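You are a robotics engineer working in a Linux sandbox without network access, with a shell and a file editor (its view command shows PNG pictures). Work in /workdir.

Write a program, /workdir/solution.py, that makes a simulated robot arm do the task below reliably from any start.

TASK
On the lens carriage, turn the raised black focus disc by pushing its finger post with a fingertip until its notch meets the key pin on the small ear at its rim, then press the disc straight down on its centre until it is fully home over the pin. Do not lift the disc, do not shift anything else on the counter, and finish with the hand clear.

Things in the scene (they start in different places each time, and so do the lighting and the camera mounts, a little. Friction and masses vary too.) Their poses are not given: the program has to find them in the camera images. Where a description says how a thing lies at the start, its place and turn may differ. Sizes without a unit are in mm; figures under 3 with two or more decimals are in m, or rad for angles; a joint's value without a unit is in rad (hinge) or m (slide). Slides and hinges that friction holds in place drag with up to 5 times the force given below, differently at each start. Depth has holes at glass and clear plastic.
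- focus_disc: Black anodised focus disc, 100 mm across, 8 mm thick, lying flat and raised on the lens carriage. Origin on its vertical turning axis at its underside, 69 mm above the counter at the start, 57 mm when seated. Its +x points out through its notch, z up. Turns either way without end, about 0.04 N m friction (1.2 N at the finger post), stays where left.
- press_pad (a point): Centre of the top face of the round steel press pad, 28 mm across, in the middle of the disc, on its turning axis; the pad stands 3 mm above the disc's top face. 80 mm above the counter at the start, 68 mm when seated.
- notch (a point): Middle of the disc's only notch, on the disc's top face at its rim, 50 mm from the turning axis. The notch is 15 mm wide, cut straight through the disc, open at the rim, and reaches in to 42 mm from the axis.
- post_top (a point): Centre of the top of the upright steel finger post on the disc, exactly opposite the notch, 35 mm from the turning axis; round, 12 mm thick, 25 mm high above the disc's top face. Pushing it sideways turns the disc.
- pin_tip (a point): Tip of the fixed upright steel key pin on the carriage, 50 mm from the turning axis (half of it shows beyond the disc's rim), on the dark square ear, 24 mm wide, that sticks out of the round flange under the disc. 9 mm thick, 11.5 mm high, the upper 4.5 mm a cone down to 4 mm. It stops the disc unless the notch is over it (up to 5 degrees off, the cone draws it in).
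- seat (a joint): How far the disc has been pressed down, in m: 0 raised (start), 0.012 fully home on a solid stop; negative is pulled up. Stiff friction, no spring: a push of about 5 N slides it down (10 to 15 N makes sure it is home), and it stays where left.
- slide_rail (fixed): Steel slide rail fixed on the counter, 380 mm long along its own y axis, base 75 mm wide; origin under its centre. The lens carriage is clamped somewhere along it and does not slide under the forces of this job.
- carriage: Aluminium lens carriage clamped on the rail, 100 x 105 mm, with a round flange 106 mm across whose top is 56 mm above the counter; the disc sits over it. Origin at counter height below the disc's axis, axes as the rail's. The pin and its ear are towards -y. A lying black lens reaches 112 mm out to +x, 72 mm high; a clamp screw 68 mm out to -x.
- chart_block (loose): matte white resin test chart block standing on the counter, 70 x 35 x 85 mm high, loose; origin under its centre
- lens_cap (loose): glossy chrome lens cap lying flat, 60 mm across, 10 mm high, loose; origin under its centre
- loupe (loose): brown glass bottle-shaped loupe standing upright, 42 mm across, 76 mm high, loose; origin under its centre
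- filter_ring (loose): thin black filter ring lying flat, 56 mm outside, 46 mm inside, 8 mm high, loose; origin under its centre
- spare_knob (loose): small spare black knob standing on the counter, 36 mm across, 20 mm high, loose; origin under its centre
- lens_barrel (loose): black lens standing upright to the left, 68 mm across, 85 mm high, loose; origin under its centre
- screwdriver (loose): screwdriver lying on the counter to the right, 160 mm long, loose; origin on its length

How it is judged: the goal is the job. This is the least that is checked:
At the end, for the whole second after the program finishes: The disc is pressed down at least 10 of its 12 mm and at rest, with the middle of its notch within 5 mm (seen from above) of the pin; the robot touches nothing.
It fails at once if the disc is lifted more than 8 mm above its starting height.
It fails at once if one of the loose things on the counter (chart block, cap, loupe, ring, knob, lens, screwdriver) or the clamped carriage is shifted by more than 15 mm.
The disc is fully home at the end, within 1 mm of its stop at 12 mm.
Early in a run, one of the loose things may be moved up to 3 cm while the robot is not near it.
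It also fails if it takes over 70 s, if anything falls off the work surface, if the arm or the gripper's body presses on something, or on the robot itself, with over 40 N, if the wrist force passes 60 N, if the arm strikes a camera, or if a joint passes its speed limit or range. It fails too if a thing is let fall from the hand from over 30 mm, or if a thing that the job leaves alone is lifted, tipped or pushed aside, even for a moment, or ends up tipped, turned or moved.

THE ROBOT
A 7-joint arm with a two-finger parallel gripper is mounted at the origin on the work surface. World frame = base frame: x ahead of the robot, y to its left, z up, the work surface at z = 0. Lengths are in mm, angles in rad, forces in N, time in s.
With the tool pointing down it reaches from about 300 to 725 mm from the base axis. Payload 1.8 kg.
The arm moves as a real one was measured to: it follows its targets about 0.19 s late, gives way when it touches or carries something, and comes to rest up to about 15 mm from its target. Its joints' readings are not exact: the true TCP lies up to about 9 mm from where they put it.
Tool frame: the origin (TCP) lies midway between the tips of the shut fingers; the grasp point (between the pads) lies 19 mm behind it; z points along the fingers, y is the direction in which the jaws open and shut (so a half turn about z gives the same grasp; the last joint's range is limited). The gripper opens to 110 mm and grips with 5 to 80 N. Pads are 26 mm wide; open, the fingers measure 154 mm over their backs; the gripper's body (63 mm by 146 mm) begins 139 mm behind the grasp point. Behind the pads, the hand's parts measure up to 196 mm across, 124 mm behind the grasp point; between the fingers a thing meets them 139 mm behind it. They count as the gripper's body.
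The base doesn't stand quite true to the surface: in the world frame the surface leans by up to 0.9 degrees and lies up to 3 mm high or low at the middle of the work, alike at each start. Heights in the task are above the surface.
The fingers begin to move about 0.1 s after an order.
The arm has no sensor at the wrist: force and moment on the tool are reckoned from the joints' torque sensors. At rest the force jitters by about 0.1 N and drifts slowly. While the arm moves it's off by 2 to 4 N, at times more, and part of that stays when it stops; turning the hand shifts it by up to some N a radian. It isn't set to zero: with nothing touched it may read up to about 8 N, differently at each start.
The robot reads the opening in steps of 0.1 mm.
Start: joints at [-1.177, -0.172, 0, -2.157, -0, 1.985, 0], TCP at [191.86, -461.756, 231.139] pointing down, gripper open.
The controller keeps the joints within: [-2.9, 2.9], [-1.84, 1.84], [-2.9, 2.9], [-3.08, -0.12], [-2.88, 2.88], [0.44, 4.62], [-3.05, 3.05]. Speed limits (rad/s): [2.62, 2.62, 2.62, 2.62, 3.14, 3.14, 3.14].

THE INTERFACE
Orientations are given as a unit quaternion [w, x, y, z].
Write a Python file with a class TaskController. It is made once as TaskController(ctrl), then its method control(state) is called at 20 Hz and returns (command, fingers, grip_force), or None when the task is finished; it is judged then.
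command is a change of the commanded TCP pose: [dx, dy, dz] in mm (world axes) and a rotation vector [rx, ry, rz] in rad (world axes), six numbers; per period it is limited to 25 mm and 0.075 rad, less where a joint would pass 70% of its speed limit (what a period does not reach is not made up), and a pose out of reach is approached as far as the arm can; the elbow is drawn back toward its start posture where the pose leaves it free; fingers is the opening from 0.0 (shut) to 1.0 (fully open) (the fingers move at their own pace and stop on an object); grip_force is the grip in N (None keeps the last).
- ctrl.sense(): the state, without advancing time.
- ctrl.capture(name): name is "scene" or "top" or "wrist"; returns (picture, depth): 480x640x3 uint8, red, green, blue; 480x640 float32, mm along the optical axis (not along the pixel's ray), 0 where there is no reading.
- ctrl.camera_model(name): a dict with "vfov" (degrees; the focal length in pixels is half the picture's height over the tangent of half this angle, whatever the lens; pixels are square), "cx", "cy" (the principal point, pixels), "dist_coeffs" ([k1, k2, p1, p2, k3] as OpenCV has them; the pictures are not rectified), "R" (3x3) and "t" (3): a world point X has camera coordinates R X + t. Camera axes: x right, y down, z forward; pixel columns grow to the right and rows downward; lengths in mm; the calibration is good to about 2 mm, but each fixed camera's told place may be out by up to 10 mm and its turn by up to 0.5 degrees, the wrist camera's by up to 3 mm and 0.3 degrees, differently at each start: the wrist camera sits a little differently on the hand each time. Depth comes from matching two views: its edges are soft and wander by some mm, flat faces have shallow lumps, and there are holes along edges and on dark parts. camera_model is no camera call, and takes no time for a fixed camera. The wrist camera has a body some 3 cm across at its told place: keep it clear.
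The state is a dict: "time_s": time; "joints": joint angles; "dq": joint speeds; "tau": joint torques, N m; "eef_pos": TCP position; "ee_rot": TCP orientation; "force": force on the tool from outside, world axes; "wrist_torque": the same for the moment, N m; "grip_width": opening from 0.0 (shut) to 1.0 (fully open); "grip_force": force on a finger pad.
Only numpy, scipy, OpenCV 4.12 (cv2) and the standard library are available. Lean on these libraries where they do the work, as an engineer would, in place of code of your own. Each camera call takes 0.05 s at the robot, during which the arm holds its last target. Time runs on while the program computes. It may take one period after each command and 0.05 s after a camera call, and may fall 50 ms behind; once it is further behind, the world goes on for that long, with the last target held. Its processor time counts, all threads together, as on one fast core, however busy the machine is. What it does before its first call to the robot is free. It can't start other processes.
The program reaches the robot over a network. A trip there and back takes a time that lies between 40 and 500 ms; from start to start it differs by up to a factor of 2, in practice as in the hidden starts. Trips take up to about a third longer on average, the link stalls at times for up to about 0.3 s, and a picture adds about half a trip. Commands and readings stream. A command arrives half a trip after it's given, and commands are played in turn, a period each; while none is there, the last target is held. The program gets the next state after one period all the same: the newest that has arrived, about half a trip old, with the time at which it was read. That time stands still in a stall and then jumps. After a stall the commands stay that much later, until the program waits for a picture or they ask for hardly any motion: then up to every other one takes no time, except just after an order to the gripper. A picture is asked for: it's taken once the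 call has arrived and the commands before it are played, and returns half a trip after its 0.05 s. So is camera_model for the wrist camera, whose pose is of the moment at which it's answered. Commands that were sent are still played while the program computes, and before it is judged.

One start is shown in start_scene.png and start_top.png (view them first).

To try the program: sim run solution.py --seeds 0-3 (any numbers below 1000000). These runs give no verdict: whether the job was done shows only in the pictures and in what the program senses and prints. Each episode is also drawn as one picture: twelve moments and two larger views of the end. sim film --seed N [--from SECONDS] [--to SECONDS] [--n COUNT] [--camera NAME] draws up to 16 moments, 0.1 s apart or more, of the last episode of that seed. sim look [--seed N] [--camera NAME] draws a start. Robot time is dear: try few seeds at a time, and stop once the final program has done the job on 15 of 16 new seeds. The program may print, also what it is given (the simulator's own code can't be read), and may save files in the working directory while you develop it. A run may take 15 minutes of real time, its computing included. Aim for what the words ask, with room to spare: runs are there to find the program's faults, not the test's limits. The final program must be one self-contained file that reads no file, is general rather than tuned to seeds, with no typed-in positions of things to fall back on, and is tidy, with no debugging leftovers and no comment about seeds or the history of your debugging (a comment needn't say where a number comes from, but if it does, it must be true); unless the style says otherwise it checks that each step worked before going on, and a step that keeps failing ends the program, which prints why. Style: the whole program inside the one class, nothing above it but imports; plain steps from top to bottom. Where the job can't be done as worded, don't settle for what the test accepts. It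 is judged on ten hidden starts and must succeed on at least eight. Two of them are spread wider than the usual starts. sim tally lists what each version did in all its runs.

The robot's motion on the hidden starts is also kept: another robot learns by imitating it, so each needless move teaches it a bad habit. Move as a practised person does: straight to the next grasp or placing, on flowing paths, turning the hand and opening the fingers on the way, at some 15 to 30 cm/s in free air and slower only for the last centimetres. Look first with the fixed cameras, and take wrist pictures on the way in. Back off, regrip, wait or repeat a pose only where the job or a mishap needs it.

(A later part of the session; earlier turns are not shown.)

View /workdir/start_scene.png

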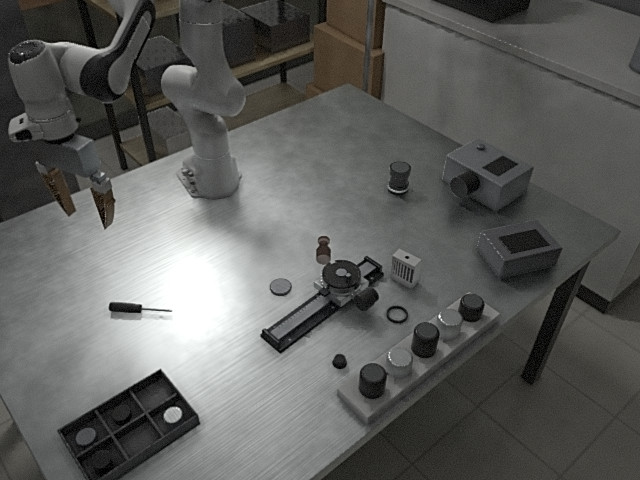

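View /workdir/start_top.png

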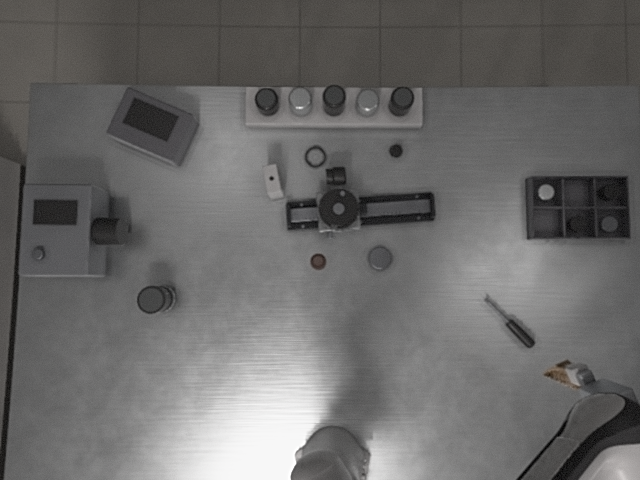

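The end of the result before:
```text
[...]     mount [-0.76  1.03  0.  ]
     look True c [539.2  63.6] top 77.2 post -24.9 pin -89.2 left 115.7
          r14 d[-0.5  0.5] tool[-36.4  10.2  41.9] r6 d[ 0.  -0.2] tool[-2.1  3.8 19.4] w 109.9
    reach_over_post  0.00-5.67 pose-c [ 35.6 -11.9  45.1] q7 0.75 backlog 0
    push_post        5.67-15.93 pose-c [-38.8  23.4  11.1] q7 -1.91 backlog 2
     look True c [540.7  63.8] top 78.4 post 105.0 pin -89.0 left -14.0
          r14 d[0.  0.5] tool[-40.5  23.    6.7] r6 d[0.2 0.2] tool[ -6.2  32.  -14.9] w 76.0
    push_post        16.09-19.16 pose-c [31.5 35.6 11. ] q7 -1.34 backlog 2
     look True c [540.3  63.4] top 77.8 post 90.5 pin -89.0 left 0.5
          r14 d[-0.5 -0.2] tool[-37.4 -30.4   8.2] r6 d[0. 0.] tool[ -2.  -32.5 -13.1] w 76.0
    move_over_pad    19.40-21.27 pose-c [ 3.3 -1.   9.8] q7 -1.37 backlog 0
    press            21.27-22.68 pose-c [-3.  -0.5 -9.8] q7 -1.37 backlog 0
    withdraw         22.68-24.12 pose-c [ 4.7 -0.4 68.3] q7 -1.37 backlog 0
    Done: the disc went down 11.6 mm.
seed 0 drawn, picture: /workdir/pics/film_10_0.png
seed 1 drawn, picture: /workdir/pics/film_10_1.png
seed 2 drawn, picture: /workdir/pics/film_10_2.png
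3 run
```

```bash
cd /workdir; cat > tr.py <<'E'
import pickle,sys,numpy as np
np.set_printoptions(precision=1,suppress=True,linewidth=200,floatmode='fixed')
log=pickle.load(open(sys.argv[1],'rb'))[0];t0,t1,n=map(float,sys.argv[2:5])
for ph,st,tg,p,c in log[::int(n)]:
    if t0<=st['time_s']<=t1:
        sp=np.linalg.norm(st["dq"] * (500, 500, 500, 450, 350, 350, 70))
        print(ph[:6],'%.2f'%st['time_s'],'p',p[:3]-np.r_[c,0],'yaw %.1f'%np.degrees(p[3]),'cmd-p',tg[:3]-p[:3],'%.1f'%np.degrees(tg[3]-p[3]),'F',st['force'],'w %.1f sp %.0f'%(st['grip_width']*110,sp))
E
ls d; python3 tr.py d/r_543*.pkl 2 25 3
```

View /workdir/pics/film_10_2.png

```text
e_478.pkl
e_543.pkl
e_556.pkl
r_477_110.pkl
r_543_71.pkl
r_558_17.pkl
s0_868.pkl
s1_865.pkl
s2_866.pkl
s3_870.pkl
reach_ 2.08 p [-171.3 -292.7  183.6] yaw -51.3 cmd-p [ 48.7  68.7 -15.6] 3.2 F [-0.8 -1.5 -3.9] w 109.9 sp 239
reach_ 2.22 p [-151.4 -262.5  179.6] yaw -49.4 cmd-p [ 53.8  72.3 -18.5] 3.4 F [-0.6 -0.6 -2.8] w 109.9 sp 240
reach_ 2.38 p [-127.4 -225.2  171.6] yaw -47.1 cmd-p [ 54.8  68.8 -17.5] 3.3 F [ 0.0 -1.8 -3.4] w 109.9 sp 251
reach_ 2.52 p [-106.8 -192.3  164.0] yaw -45.3 cmd-p [ 59.1  69.6 -16.9] 3.5 F [-0.6  0.1 -4.5] w 109.9 sp 276
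reach_ 2.68 p [ -81.4 -154.2  157.4] yaw -43.3 cmd-p [ 58.7  65.4 -17.2] 3.7 F [-0.5 -1.4 -2.3] w 109.9 sp 318
reach_ 2.83 p [ -57.6 -120.6  151.7] yaw -41.3 cmd-p [ 58.9  64.3 -18.3] 3.7 F [-1.8 -0.8 -4.8] w 109.9 sp 366
reach_ 2.98 p [-34.0 -88.0 145.7] yaw -39.2 cmd-p [ 53.9  56.9 -17.5] 3.2 F [ 0.4 -1.4 -4.6] w 109.9 sp 410
reach_ 3.12 p [-12.4 -58.1 139.9] yaw -37.3 cmd-p [ 41.6  39.6 -14.3] 2.1 F [-0.4 -0.6 -4.5] w 109.9 sp 419
reach_ 3.28 p [  8.7 -29.6 133.2] yaw -35.7 cmd-p [22.6 13.9 -8.2] 0.6 F [ 0.9 -0.1 -3.9] w 109.9 sp 323
reach_ 3.42 p [ 20.6 -14.5 127.9] yaw -34.9 cmd-p [10.7 -1.1 -2.9] -0.2 F [ 1.2 -0.7 -4.1] w 109.9 sp 206
reach_ 3.58 p [ 26.3 -11.1 124.6] yaw -34.7 cmd-p [ 5.0 -4.5  0.4] -0.4 F [ 0.1 -0.6 -2.8] w 109.9 sp 125
reach_ 3.73 p [ 28.3 -13.4 124.1] yaw -34.9 cmd-p [ 3.0 -2.2  0.9] -0.2 F [-0.5 -0.8 -3.0] w 109.9 sp 105
reach_ 3.88 p [ 29.3 -14.8 124.2] yaw -35.0 cmd-p [ 2.1 -0.8  0.8] -0.1 F [-0.6  0.1 -2.2] w 109.9 sp 100
reach_ 4.03 p [ 29.6 -15.2 124.0] yaw -35.0 cmd-p [ 1.8 -0.5  1.0] -0.1 F [-0.4 -0.1 -2.6] w 109.9 sp 96
reach_ 4.17 p [ 29.8 -15.6 123.7] yaw -34.9 cmd-p [ 1.6 -0.0  1.3] -0.1 F [-0.2 -0.3 -1.9] w 109.9 sp 91
reach_ 4.33 p [ 30.0 -16.3 123.4] yaw -35.0 cmd-p [1.3 0.7 1.6] -0.1 F [ 0.6  0.1 -2.0] w 109.9 sp 86
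reach_ 4.48 p [ 30.2 -17.0 123.2] yaw -35.0 cmd-p [1.1 1.4 1.8] -0.1 F [ 1.5  0.8 -1.6] w 109.9 sp 83
reach_ 4.62 p [ 30.5 -17.6 123.1] yaw -35.0 cmd-p [0.9 2.0 1.9] -0.1 F [ 1.2  1.1 -1.4] w 109.9 sp 79
reach_ 4.73 p [ 30.6 -18.0 122.9] yaw -35.0 cmd-p [0.7 2.4 2.1] -0.1 F [ 1.6  1.0 -1.3] w 109.9 sp 74
reach_ 4.93 p [ 30.8 -18.7 122.7] yaw -35.0 cmd-p [0.5 3.1 2.3] -0.1 F [ 1.7  0.7 -1.8] w 109.9 sp 49
reach_ 5.08 p [ 30.9 -18.8 122.7] yaw -35.0 cmd-p [0.4 3.2 2.3] -0.1 F [ 1.7  1.0 -1.9] w 109.9 sp 34
reach_ 5.22 p [ 31.1 -19.3 122.6] yaw -35.0 cmd-p [0.3 3.7 2.4] -0.1 F [ 1.2  0.5 -1.9] w 109.9 sp 56
push_p 5.38 p [ 35.6 -11.9 122.3] yaw -35.2 cmd-p [0.2 4.4 2.7] 0.1 F [ 0.7  0.9 -1.9] w 109.9 sp 59
push_p 5.92 p [ 35.6 -11.7 122.3] yaw -35.2 cmd-p [ 0.9  6.2 -3.0] 3.0 F [ 0.1  0.5 -1.2] w 109.9 sp 6
push_p 6.08 p [ 35.6 -11.5 122.2] yaw -35.0 cmd-p [  2.5  10.0 -15.6] 9.3 F [ 0.2  0.6 -1.6] w 81.0 sp 32
push_p 6.23 p [ 34.9  -9.5 120.6] yaw -31.9 cmd-p [  6.0  14.3 -26.7] 12.7 F [ 1.5 -0.8 -2.2] w 76.2 sp 53
push_p 6.38 p [ 35.8  -4.5 112.5] yaw -26.4 cmd-p [  8.3  16.5 -24.3] 10.1 F [-0.3 -0.7 -2.8] w 76.0 sp 110
push_p 6.53 p [37.8  3.1 99.3] yaw -20.8 cmd-p [  5.7  16.0 -11.1] 10.6 F [ 0.7 -0.8 -2.6] w 76.0 sp 118
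push_p 6.67 p [37.8 10.5 89.2] yaw -17.7 cmd-p [ 1.8 15.7 -1.0] 17.3 F [ 0.4 -0.5 -4.4] w 76.0 sp 74
push_p 6.83 p [36.9 18.2 86.5] yaw -10.6 cmd-p [-1.1 13.9  2.0] 18.1 F [-0.3 -0.8 -2.9] w 76.0 sp 73
push_p 6.98 p [36.2 23.7 86.5] yaw -2.2 cmd-p [-5.3 13.6  2.2] 17.4 F [-1.2 -1.5 -3.1] w 76.0 sp 66
push_p 7.12 p [35.4 28.6 86.6] yaw 5.3 cmd-p [-10.8  12.9   2.4] 18.0 F [-1.4 -0.7 -3.4] w 76.0 sp 64
push_p 7.28 p [33.5 34.4 86.2] yaw 13.6 cmd-p [-16.3  10.1   3.2] 19.6 F [-1.5 -1.4 -2.7] w 76.0 sp 67
push_p 7.43 p [28.9 38.7 85.9] yaw 22.1 cmd-p [-19.7   7.4   3.9] 20.9 F [ 0.1 -0.8 -3.0] w 76.0 sp 95
push_p 7.58 p [22.5 41.4 86.2] yaw 31.6 cmd-p [-21.3   5.0   4.0] 21.2 F [-0.0 -0.3 -3.8] w 76.0 sp 121
push_p 7.73 p [15.8 42.4 86.2] yaw 41.5 cmd-p [-22.2   3.0   4.3] 21.2 F [ 0.2  0.5 -4.2] w 76.0 sp 133
push_p 7.88 p [ 9.7 42.0 86.3] yaw 50.8 cmd-p [-23.0   1.5   4.6] 21.7 F [ 0.5 -0.2 -5.3] w 76.0 sp 134
push_p 8.03 p [ 3.3 40.7 86.3] yaw 61.3 cmd-p [-22.6  -0.1   4.9] 21.0 F [ 1.1  1.2 -5.7] w 76.0 sp 130
push_p 8.18 p [-2.7 39.9 86.4] yaw 70.6 cmd-p [-21.9  -3.0   5.2] 21.5 F [ 0.2  0.5 -6.1] w 76.0 sp 127
push_p 8.32 p [-9.5 39.0 86.4] yaw 80.5 cmd-p [-19.8  -6.5   5.4] 21.4 F [ 0.8  0.7 -6.1] w 76.0 sp 124
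push_p 8.47 p [-15.5  36.4  86.5] yaw 90.4 cmd-p [-17.1  -7.3   5.6] 19.0 F [ 0.6  1.1 -4.7] w 76.0 sp 121
push_p 8.63 p [-20.4  32.4  86.7] yaw 100.4 cmd-p [-14.1  -4.8   5.7] 13.8 F [ 0.0  0.5 -5.3] w 76.0 sp 107
push_p 8.78 p [-24.1  29.3  86.9] yaw 107.7 cmd-p [-11.6  -2.9   5.8] 9.8 F [ 0.5  0.9 -7.0] w 76.0 sp 82
push_p 8.93 p [-27.0  27.4  87.2] yaw 112.8 cmd-p [-9.2 -2.3  5.7] 6.5 F [ 0.5  1.5 -6.3] w 76.0 sp 65
push_p 9.07 p [-28.6  25.7  88.0] yaw 116.2 cmd-p [-8.1 -1.4  5.0] 4.1 F [-1.5  2.4 -5.3] w 76.0 sp 55
push_p 9.23 p [-29.7  24.5  88.5] yaw 118.4 cmd-p [-7.3 -0.6  4.5] 2.4 F [-1.4  0.6 -6.1] w 76.0 sp 45
push_p 9.38 p [-30.4  24.0  88.4] yaw 119.5 cmd-p [-6.9 -0.1  4.5] 1.4 F [-1.5  1.4 -5.1] w 76.0 sp 41
push_p 9.53 p [-30.9  23.6  88.4] yaw 120.2 cmd-p [-6.7  0.2  4.5] 0.7 F [-2.0  0.1 -4.8] w 76.0 sp 39
push_p 9.62 p [-31.1  23.5  88.4] yaw 120.4 cmd-p [-6.6  0.3  4.4] 0.6 F [-2.1  0.7 -4.6] w 76.0 sp 38
push_p 9.83 p [-31.6  23.5  88.4] yaw 120.5 cmd-p [-6.3  0.3  4.4] 0.5 F [-1.9  0.9 -4.5] w 76.0 sp 25
push_p 9.98 p [-31.9  23.5  88.4] yaw 120.5 cmd-p [-6.4  0.3  4.3] 0.4 F [-1.9  0.6 -5.0] w 76.0 sp 27
push_p 10.13 p [-32.0  23.5  88.4] yaw 120.5 cmd-p [-6.5  0.3  4.3] 0.4 F [-1.7  0.6 -5.2] w 76.0 sp 31
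push_p 10.28 p [-32.3  23.5  88.4] yaw 120.5 cmd-p [-6.5  0.3  4.3] 0.4 F [-1.6  0.6 -5.5] w 76.0 sp 29
push_p 10.43 p [-32.6  23.5  88.4] yaw 120.5 cmd-p [-6.5  0.3  4.2] 0.4 F [-1.4  0.3 -5.3] w 76.0 sp 27
push_p 10.58 p [-32.9  23.5  88.4] yaw 120.5 cmd-p [-6.4  0.3  4.2] 0.4 F [-1.5  0.0 -5.5] w 76.0 sp 26
push_p 10.73 p [-33.2  23.6  88.4] yaw 120.5 cmd-p [-6.4  0.3  4.1] 0.4 F [-1.2  0.7 -5.5] w 76.0 sp 25
push_p 10.88 p [-33.4  23.6  88.4] yaw 120.5 cmd-p [-6.4  0.3  4.1] 0.4 F [-1.4  0.2 -5.7] w 76.0 sp 25
push_p 11.03 p [-33.7  23.6  88.4] yaw 120.5 cmd-p [-6.4  0.2  4.1] 0.4 F [-1.1 -0.3 -5.4] w 76.0 sp 22
push_p 11.18 p [-34.0  23.6  88.4] yaw 120.5 cmd-p [-6.4  0.2  4.0] 0.4 F [-0.9  0.0 -5.3] w 76.0 sp 21
push_p 11.32 p [-34.2  23.6  88.4] yaw 120.5 cmd-p [-6.4  0.2  4.0] 0.4 F [-1.1 -0.2 -4.9] w 76.0 sp 22
push_p 11.47 p [-34.4  23.6  88.4] yaw 120.5 cmd-p [-6.4  0.2  4.0] 0.4 F [-1.3 -0.4 -4.8] w 76.0 sp 20
push_p 11.63 p [-34.7  23.6  88.4] yaw 120.5 cmd-p [-6.3  0.2  3.9] 0.4 F [-1.3  0.1 -5.2] w 76.0 sp 17
push_p 11.78 p [-34.9  23.6  88.4] yaw 120.5 cmd-p [-6.3  0.2  3.9] 0.4 F [-0.7 -0.3 -4.8] w 76.0 sp 17
push_p 11.93 p [-35.2  23.6  88.4] yaw 120.5 cmd-p [-6.3  0.2  3.9] 0.4 F [-0.7 -0.1 -4.7] w 76.0 sp 17
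push_p 12.07 p [-35.4  23.6  88.4] yaw 120.5 cmd-p [-6.3  0.2  3.8] 0.4 F [-0.4 -0.4 -4.9] w 76.0 sp 15
push_p 12.23 p [-35.6  23.6  88.4] yaw 120.5 cmd-p [-6.3  0.2  3.8] 0.4 F [-0.3 -0.1 -4.8] w 76.0 sp 15
push_p 12.38 p [-35.8  23.6  88.4] yaw 120.5 cmd-p [-6.2  0.2  3.8] 0.4 F [-0.4 -0.2 -4.7] w 76.0 sp 13
push_p 12.53 p [-36.0  23.6  88.4] yaw 120.5 cmd-p [-6.2  0.3  3.8] 0.4 F [-0.3 -0.3 -4.8] w 76.0 sp 13
push_p 12.68 p [-36.2  23.6  88.4] yaw 120.5 cmd-p [-6.2  0.3  3.7] 0.4 F [-0.5 -0.4 -4.7] w 76.0 sp 12
push_p 12.83 p [-36.4  23.6  88.4] yaw 120.5 cmd-p [-6.2  0.3  3.7] 0.4 F [-0.7 -0.4 -4.5] w 76.0 sp 12
push_p 12.97 p [-36.5  23.6  88.4] yaw 120.5 cmd-p [-6.2  0.3  3.7] 0.4 F [-0.8 -0.3 -4.6] w 76.0 sp 11
push_p 13.13 p [-36.7  23.5  88.4] yaw 120.5 cmd-p [-6.2  0.3  3.7] 0.4 F [-0.7 -0.4 -4.6] w 76.0 sp 11
push_p 13.28 p [-36.9  23.5  88.4] yaw 120.5 cmd-p [-6.1  0.3  3.6] 0.4 F [-0.8 -0.3 -4.4] w 76.0 sp 10
push_p 13.43 p [-37.0  23.5  88.4] yaw 120.5 cmd-p [-6.1  0.3  3.6] 0.4 F [-1.0 -0.7 -4.5] w 76.0 sp 9
push_p 13.58 p [-37.2  23.5  88.4] yaw 120.5 cmd-p [-6.1  0.3  3.6] 0.4 F [-1.1 -0.6 -4.5] w 76.0 sp 9
push_p 13.73 p [-37.3  23.5  88.4] yaw 120.5 cmd-p [-6.1  0.3  3.6] 0.4 F [-0.7 -0.2 -4.6] w 76.0 sp 9
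push_p 13.88 p [-37.5  23.5  88.4] yaw 120.5 cmd-p [-6.1  0.3  3.5] 0.4 F [-0.4 -0.2 -4.8] w 76.0 sp 8
push_p 14.03 p [-37.6  23.5  88.4] yaw 120.5 cmd-p [-6.1  0.3  3.5] 0.4 F [-0.6 -0.2 -5.0] w 76.0 sp 7
push_p 14.18 p [-37.7  23.5  88.3] yaw 120.5 cmd-p [-6.0  0.3  3.5] 0.4 F [-0.3 -0.2 -5.0] w 76.0 sp 9
push_p 14.32 p [-37.8  23.5  88.4] yaw 120.5 cmd-p [-6.0  0.3  3.5] 0.4 F [-0.3  0.2 -5.1] w 76.0 sp 8
push_p 14.48 p [-37.9  23.5  88.3] yaw 120.6 cmd-p [-6.0  0.3  3.5] 0.4 F [-0.3  0.1 -5.0] w 76.0 sp 7
push_p 14.63 p [-38.0  23.5  88.3] yaw 120.6 cmd-p [-6.0  0.3  3.5] 0.4 F [-0.1  0.2 -4.8] w 76.0 sp 7
push_p 14.78 p [-38.1  23.5  88.3] yaw 120.6 cmd-p [-6.0  0.4  3.4] 0.4 F [-0.3  0.3 -5.2] w 76.0 sp 6
push_p 14.93 p [-38.2  23.5  88.3] yaw 120.6 cmd-p [-6.0  0.4  3.4] 0.4 F [-0.1  0.4 -5.2] w 76.0 sp 6
push_p 15.08 p [-38.3  23.4  88.3] yaw 120.6 cmd-p [-6.0  0.4  3.4] 0.4 F [-0.6  0.6 -5.0] w 76.0 sp 5
push_p 15.23 p [-38.4  23.4  88.3] yaw 120.6 cmd-p [-6.0  0.4  3.4] 0.4 F [-0.5  0.5 -4.9] w 76.0 sp 5
push_p 15.38 p [-38.5  23.4  88.3] yaw 120.6 cmd-p [-6.0  0.4  3.4] 0.4 F [-0.5  0.8 -4.9] w 76.0 sp 4
push_p 15.53 p [-38.6  23.4  88.3] yaw 120.6 cmd-p [-6.0  0.4  3.4] 0.4 F [-0.6  0.8 -4.5] w 76.0 sp 5
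push_p 15.68 p [-38.6  23.4  88.3] yaw 120.6 cmd-p [-5.9  0.4  3.3] 0.4 F [-0.4  0.8 -4.6] w 76.0 sp 5
push_p 15.83 p [-38.7  23.4  88.3] yaw 120.6 cmd-p [-5.9  0.4  3.3] 0.4 F [-0.6  1.0 -4.6] w 76.0 sp 5
push_p 16.20 p [-40.4  23.3  88.3] yaw 120.6 cmd-p [-4.8  0.7  3.3] -0.1 F [-0.8  1.2 -4.1] w 76.0 sp 3
push_p 16.35 p [-40.4  23.3  88.3] yaw 120.6 cmd-p [0.1 2.0 2.8] -6.0 F [-0.6  1.1 -4.3] w 76.0 sp 2
push_p 16.51 p [-40.4  23.5  88.3] yaw 119.7 cmd-p [8.3 4.1 2.0] -14.1 F [-0.7  1.3 -4.5] w 76.0 sp 28
push_p 16.66 p [-39.8  23.9  88.5] yaw 114.7 cmd-p [18.3  6.6  1.1] -16.4 F [-1.8  0.8 -4.1] w 76.0 sp 56
push_p 16.79 p [-37.1  23.9  90.1] yaw 107.9 cmd-p [26.1  9.4 -0.7] -11.5 F [-3.5 -0.6 -5.0] w 76.0 sp 77
push_p 16.96 p [-27.4  26.2  92.6] yaw 100.6 cmd-p [26.5  9.8 -3.2] -4.2 F [-2.8  0.3 -4.3] w 76.0 sp 122
push_p 17.10 p [-19.0  28.7  92.3] yaw 98.3 cmd-p [28.3 10.0 -2.9] -1.9 F [-3.5  1.1 -3.9] w 76.0 sp 95
push_p 17.19 p [-14.6  29.9  91.6] yaw 97.7 cmd-p [32.5 11.1 -2.1] -1.3 F [-4.0  0.8 -4.8] w 76.0 sp 103
push_p 17.41 p [ 0.3 33.7 91.1] yaw 97.3 cmd-p [23.7  7.2 -1.7] -3.9 F [-3.9  0.6 -5.0] w 76.0 sp 135
push_p 17.56 p [12.0 36.8 91.0] yaw 97.3 cmd-p [15.0  2.3 -1.5] -8.0 F [-3.3 -0.1 -4.0] w 76.0 sp 134
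push_p 17.71 p [20.8 38.9 90.3] yaw 96.5 cmd-p [ 7.0 -0.2 -1.0] -7.7 F [-3.0  0.5 -3.6] w 76.0 sp 114
push_p 17.86 p [25.0 37.5 89.3] yaw 92.7 cmd-p [ 3.8  0.8 -0.1] -4.1 F [-5.5  0.7 -2.5] w 76.0 sp 70
push_p 18.01 p [26.6 36.4 89.5] yaw 90.5 cmd-p [ 3.7  1.3 -0.2] -2.5 F [-4.0  1.3 -3.3] w 76.0 sp 20
push_p 18.16 p [27.3 36.3 89.4] yaw 89.9 cmd-p [ 3.7  1.2 -0.1] -1.9 F [-3.8  1.4 -2.2] w 76.0 sp 12
push_p 18.30 p [28.2 36.1 89.5] yaw 89.3 cmd-p [ 3.3  1.5 -0.2] -1.9 F [-4.2  2.5 -2.0] w 76.0 sp 16
push_p 18.46 p [29.2 36.1 89.4] yaw 89.0 cmd-p [ 2.7  1.4 -0.1] -2.2 F [-4.7  2.5 -1.8] w 76.0 sp 14
push_p 18.61 p [30.0 36.2 89.4] yaw 88.8 cmd-p [ 2.1  1.2 -0.1] -2.4 F [-4.9  2.6 -2.7] w 76.0 sp 11
push_p 18.75 p [30.6 35.9 89.4] yaw 88.2 cmd-p [ 1.5  1.4 -0.1] -2.0 F [-4.7  2.1 -3.0] w 76.0 sp 9
push_p 18.90 p [31.1 35.7 89.4] yaw 87.6 cmd-p [ 1.0  1.7 -0.1] -1.4 F [-4.5  2.8 -2.9] w 76.0 sp 6
push_p 18.97 p [31.3 35.6 89.4] yaw 87.5 cmd-p [ 0.9  1.8 -0.1] -1.3 F [-4.5  3.1 -2.8] w 76.0 sp 5
move_o 19.53 p [32.1 35.9 89.4] yaw 87.1 cmd-p [ 0.2  1.7 -0.0] -1.0 F [-4.5  2.8 -3.3] w 76.0 sp 1
move_o 19.68 p [32.1 35.9 89.4] yaw 87.1 cmd-p [-5.0 -0.9  0.9] -0.9 F [-4.8  2.8 -3.2] w 76.0 sp 1
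move_o 19.83 p [32.0 35.8 89.4] yaw 87.1 cmd-p [-16.4  -8.0   2.8] -0.9 F [-4.6  3.1 -3.3] w 76.0 sp 2
move_o 19.98 p [31.8 35.0 89.2] yaw 87.0 cmd-p [-26.6 -18.1   3.8] -0.9 F [-3.4  4.0 -4.2] w 76.0 sp 13
move_o 20.12 p [27.6 29.8 87.7] yaw 86.6 cmd-p [-27.0 -23.4   4.4] -0.4 F [-2.0  1.9 -4.5] w 76.0 sp 96
move_o 20.27 p [18.8 20.1 87.1] yaw 86.0 cmd-p [-18.8 -19.2   4.0] 0.2 F [-2.2  2.1 -4.9] w 76.0 sp 133
move_o 20.43 p [10.1  7.7 87.9] yaw 85.7 cmd-p [-10.1  -7.7   2.9] 0.5 F [-2.0  1.2 -3.8] w 76.0 sp 92
move_o 20.57 p [ 6.8  0.8 88.5] yaw 85.6 cmd-p [-6.8 -0.8  2.4] 0.6 F [-2.1  0.7 -4.8] w 40.6 sp 37
move_o 20.73 p [ 5.7 -0.7 88.4] yaw 85.6 cmd-p [-5.7  0.7  2.5] 0.6 F [-2.2  1.6 -4.6] w 2.1 sp 3
move_o 20.88 p [ 5.5 -0.7 88.2] yaw 85.6 cmd-p [-7.1  0.9  2.6] 0.6 F [-1.7  1.3 -4.5] w 0.4 sp 1
move_o 21.02 p [ 5.4 -0.7 88.2] yaw 85.6 cmd-p [-8.6  1.2  2.7] 0.6 F [-1.6  1.8 -4.3] w 0.4 sp 4
move_o 21.18 p [ 4.2 -0.9 87.8] yaw 85.6 cmd-p [-8.9  1.6  3.1] 0.6 F [-2.1  1.7 -4.2] w 0.4 sp 14
press 21.33 p [ 2.6 -1.1 87.6] yaw 85.6 cmd-p [-8.1  2.0 -0.3] 0.6 F [-1.9  1.8 -4.4] w 0.4 sp 20
press 21.48 p [ 0.9 -1.2 87.6] yaw 85.6 cmd-p [-6.7  2.4 -5.5] 0.6 F [-1.4  1.1 -3.7] w 0.4 sp 18
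press 21.63 p [-1.2 -1.1 85.7] yaw 85.7 cmd-p [-4.5  2.6 -8.9] 0.5 F [-1.2  0.1 -2.9] w 0.4 sp 33
press 21.78 p [-3.1 -0.9 82.3] yaw 85.7 cmd-p [ -2.1   2.6 -10.7] 0.5 F [-1.6  0.5 -2.8] w 0.4 sp 45
press 21.93 p [-3.2 -0.8 81.2] yaw 85.7 cmd-p [ -1.3   2.6 -14.8] 0.5 F [-3.2 -1.2  1.8] w 0.4 sp 2
press 22.08 p [-3.2 -0.8 80.9] yaw 85.7 cmd-p [ -0.5   2.8 -19.8] 0.5 F [-3.5 -1.3  3.9] w 0.4 sp 6
press 22.23 p [-3.2 -0.7 79.8] yaw 85.7 cmd-p [  0.2   2.9 -24.0] 0.5 F [-3.6 -0.1  4.9] w 0.4 sp 30
press 22.38 p [-3.2 -0.7 77.3] yaw 85.7 cmd-p [  1.0   3.1 -26.7] 0.4 F [-3.2 -0.6  5.3] w 0.4 sp 35
press 22.53 p [-3.2 -0.6 73.0] yaw 85.7 cmd-p [  1.7   3.1 -27.6] 0.4 F [-4.6 -1.2  4.5] w 0.4 sp 41
withdr 22.68 p [-3.0 -0.5 68.0] yaw 85.8 cmd-p [  2.0   3.1 -24.7] 0.4 F [-8.2 -1.1 18.0] w 0.4 sp 3
withdr 22.83 p [-3.0 -0.5 68.4] yaw 85.8 cmd-p [  1.9   3.0 -22.9] 0.4 F [-8.0 -1.2 12.2] w 0.4 sp 2
withdr 22.98 p [-2.9 -0.5 68.4] yaw 85.8 cmd-p [  1.6   2.7 -13.1] 0.4 F [-7.8 -1.2 12.5] w 0.4 sp 2
withdr 23.12 p [-2.9 -0.5 68.5] yaw 85.8 cmd-p [1.2 2.2 6.3] 0.4 F [-8.1 -1.3 11.8] w 0.4 sp 3
withdr 23.28 p [-2.5 -0.5 69.2] yaw 85.7 cmd-p [ 0.4  1.4 30.7] 0.4 F [-6.3 -0.4  2.1] w 0.4 sp 6
withdr 23.43 p [ 0.4  0.2 72.6] yaw 85.8 cmd-p [-3.0  0.0 51.3] 0.4 F [-3.5 -0.3 -5.2] w 0.4 sp 48
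withdr 23.57 p [ 3.3  0.5 87.0] yaw 85.7 cmd-p [-6.2 -0.8 53.3] 0.4 F [-2.9  1.1 -5.6] w 0.4 sp 179
withdr 23.73 p [  5.2   0.1 114.1] yaw 85.6 cmd-p [-8.2 -0.6 32.8] 0.5 F [-2.1 -0.0 -4.8] w 0.4 sp 195
withdr 23.88 p [  5.7  -0.3 136.0] yaw 85.6 cmd-p [-8.7 -0.2 11.9] 0.6 F [-2.0  0.8 -1.7] w 0.4 sp 116
withdr 24.02 p [  5.1  -0.5 145.2] yaw 85.5 cmd-p [-8.1 -0.1  2.6] 0.6 F [-2.5  2.3 -3.9] w 0.4 sp 32
```

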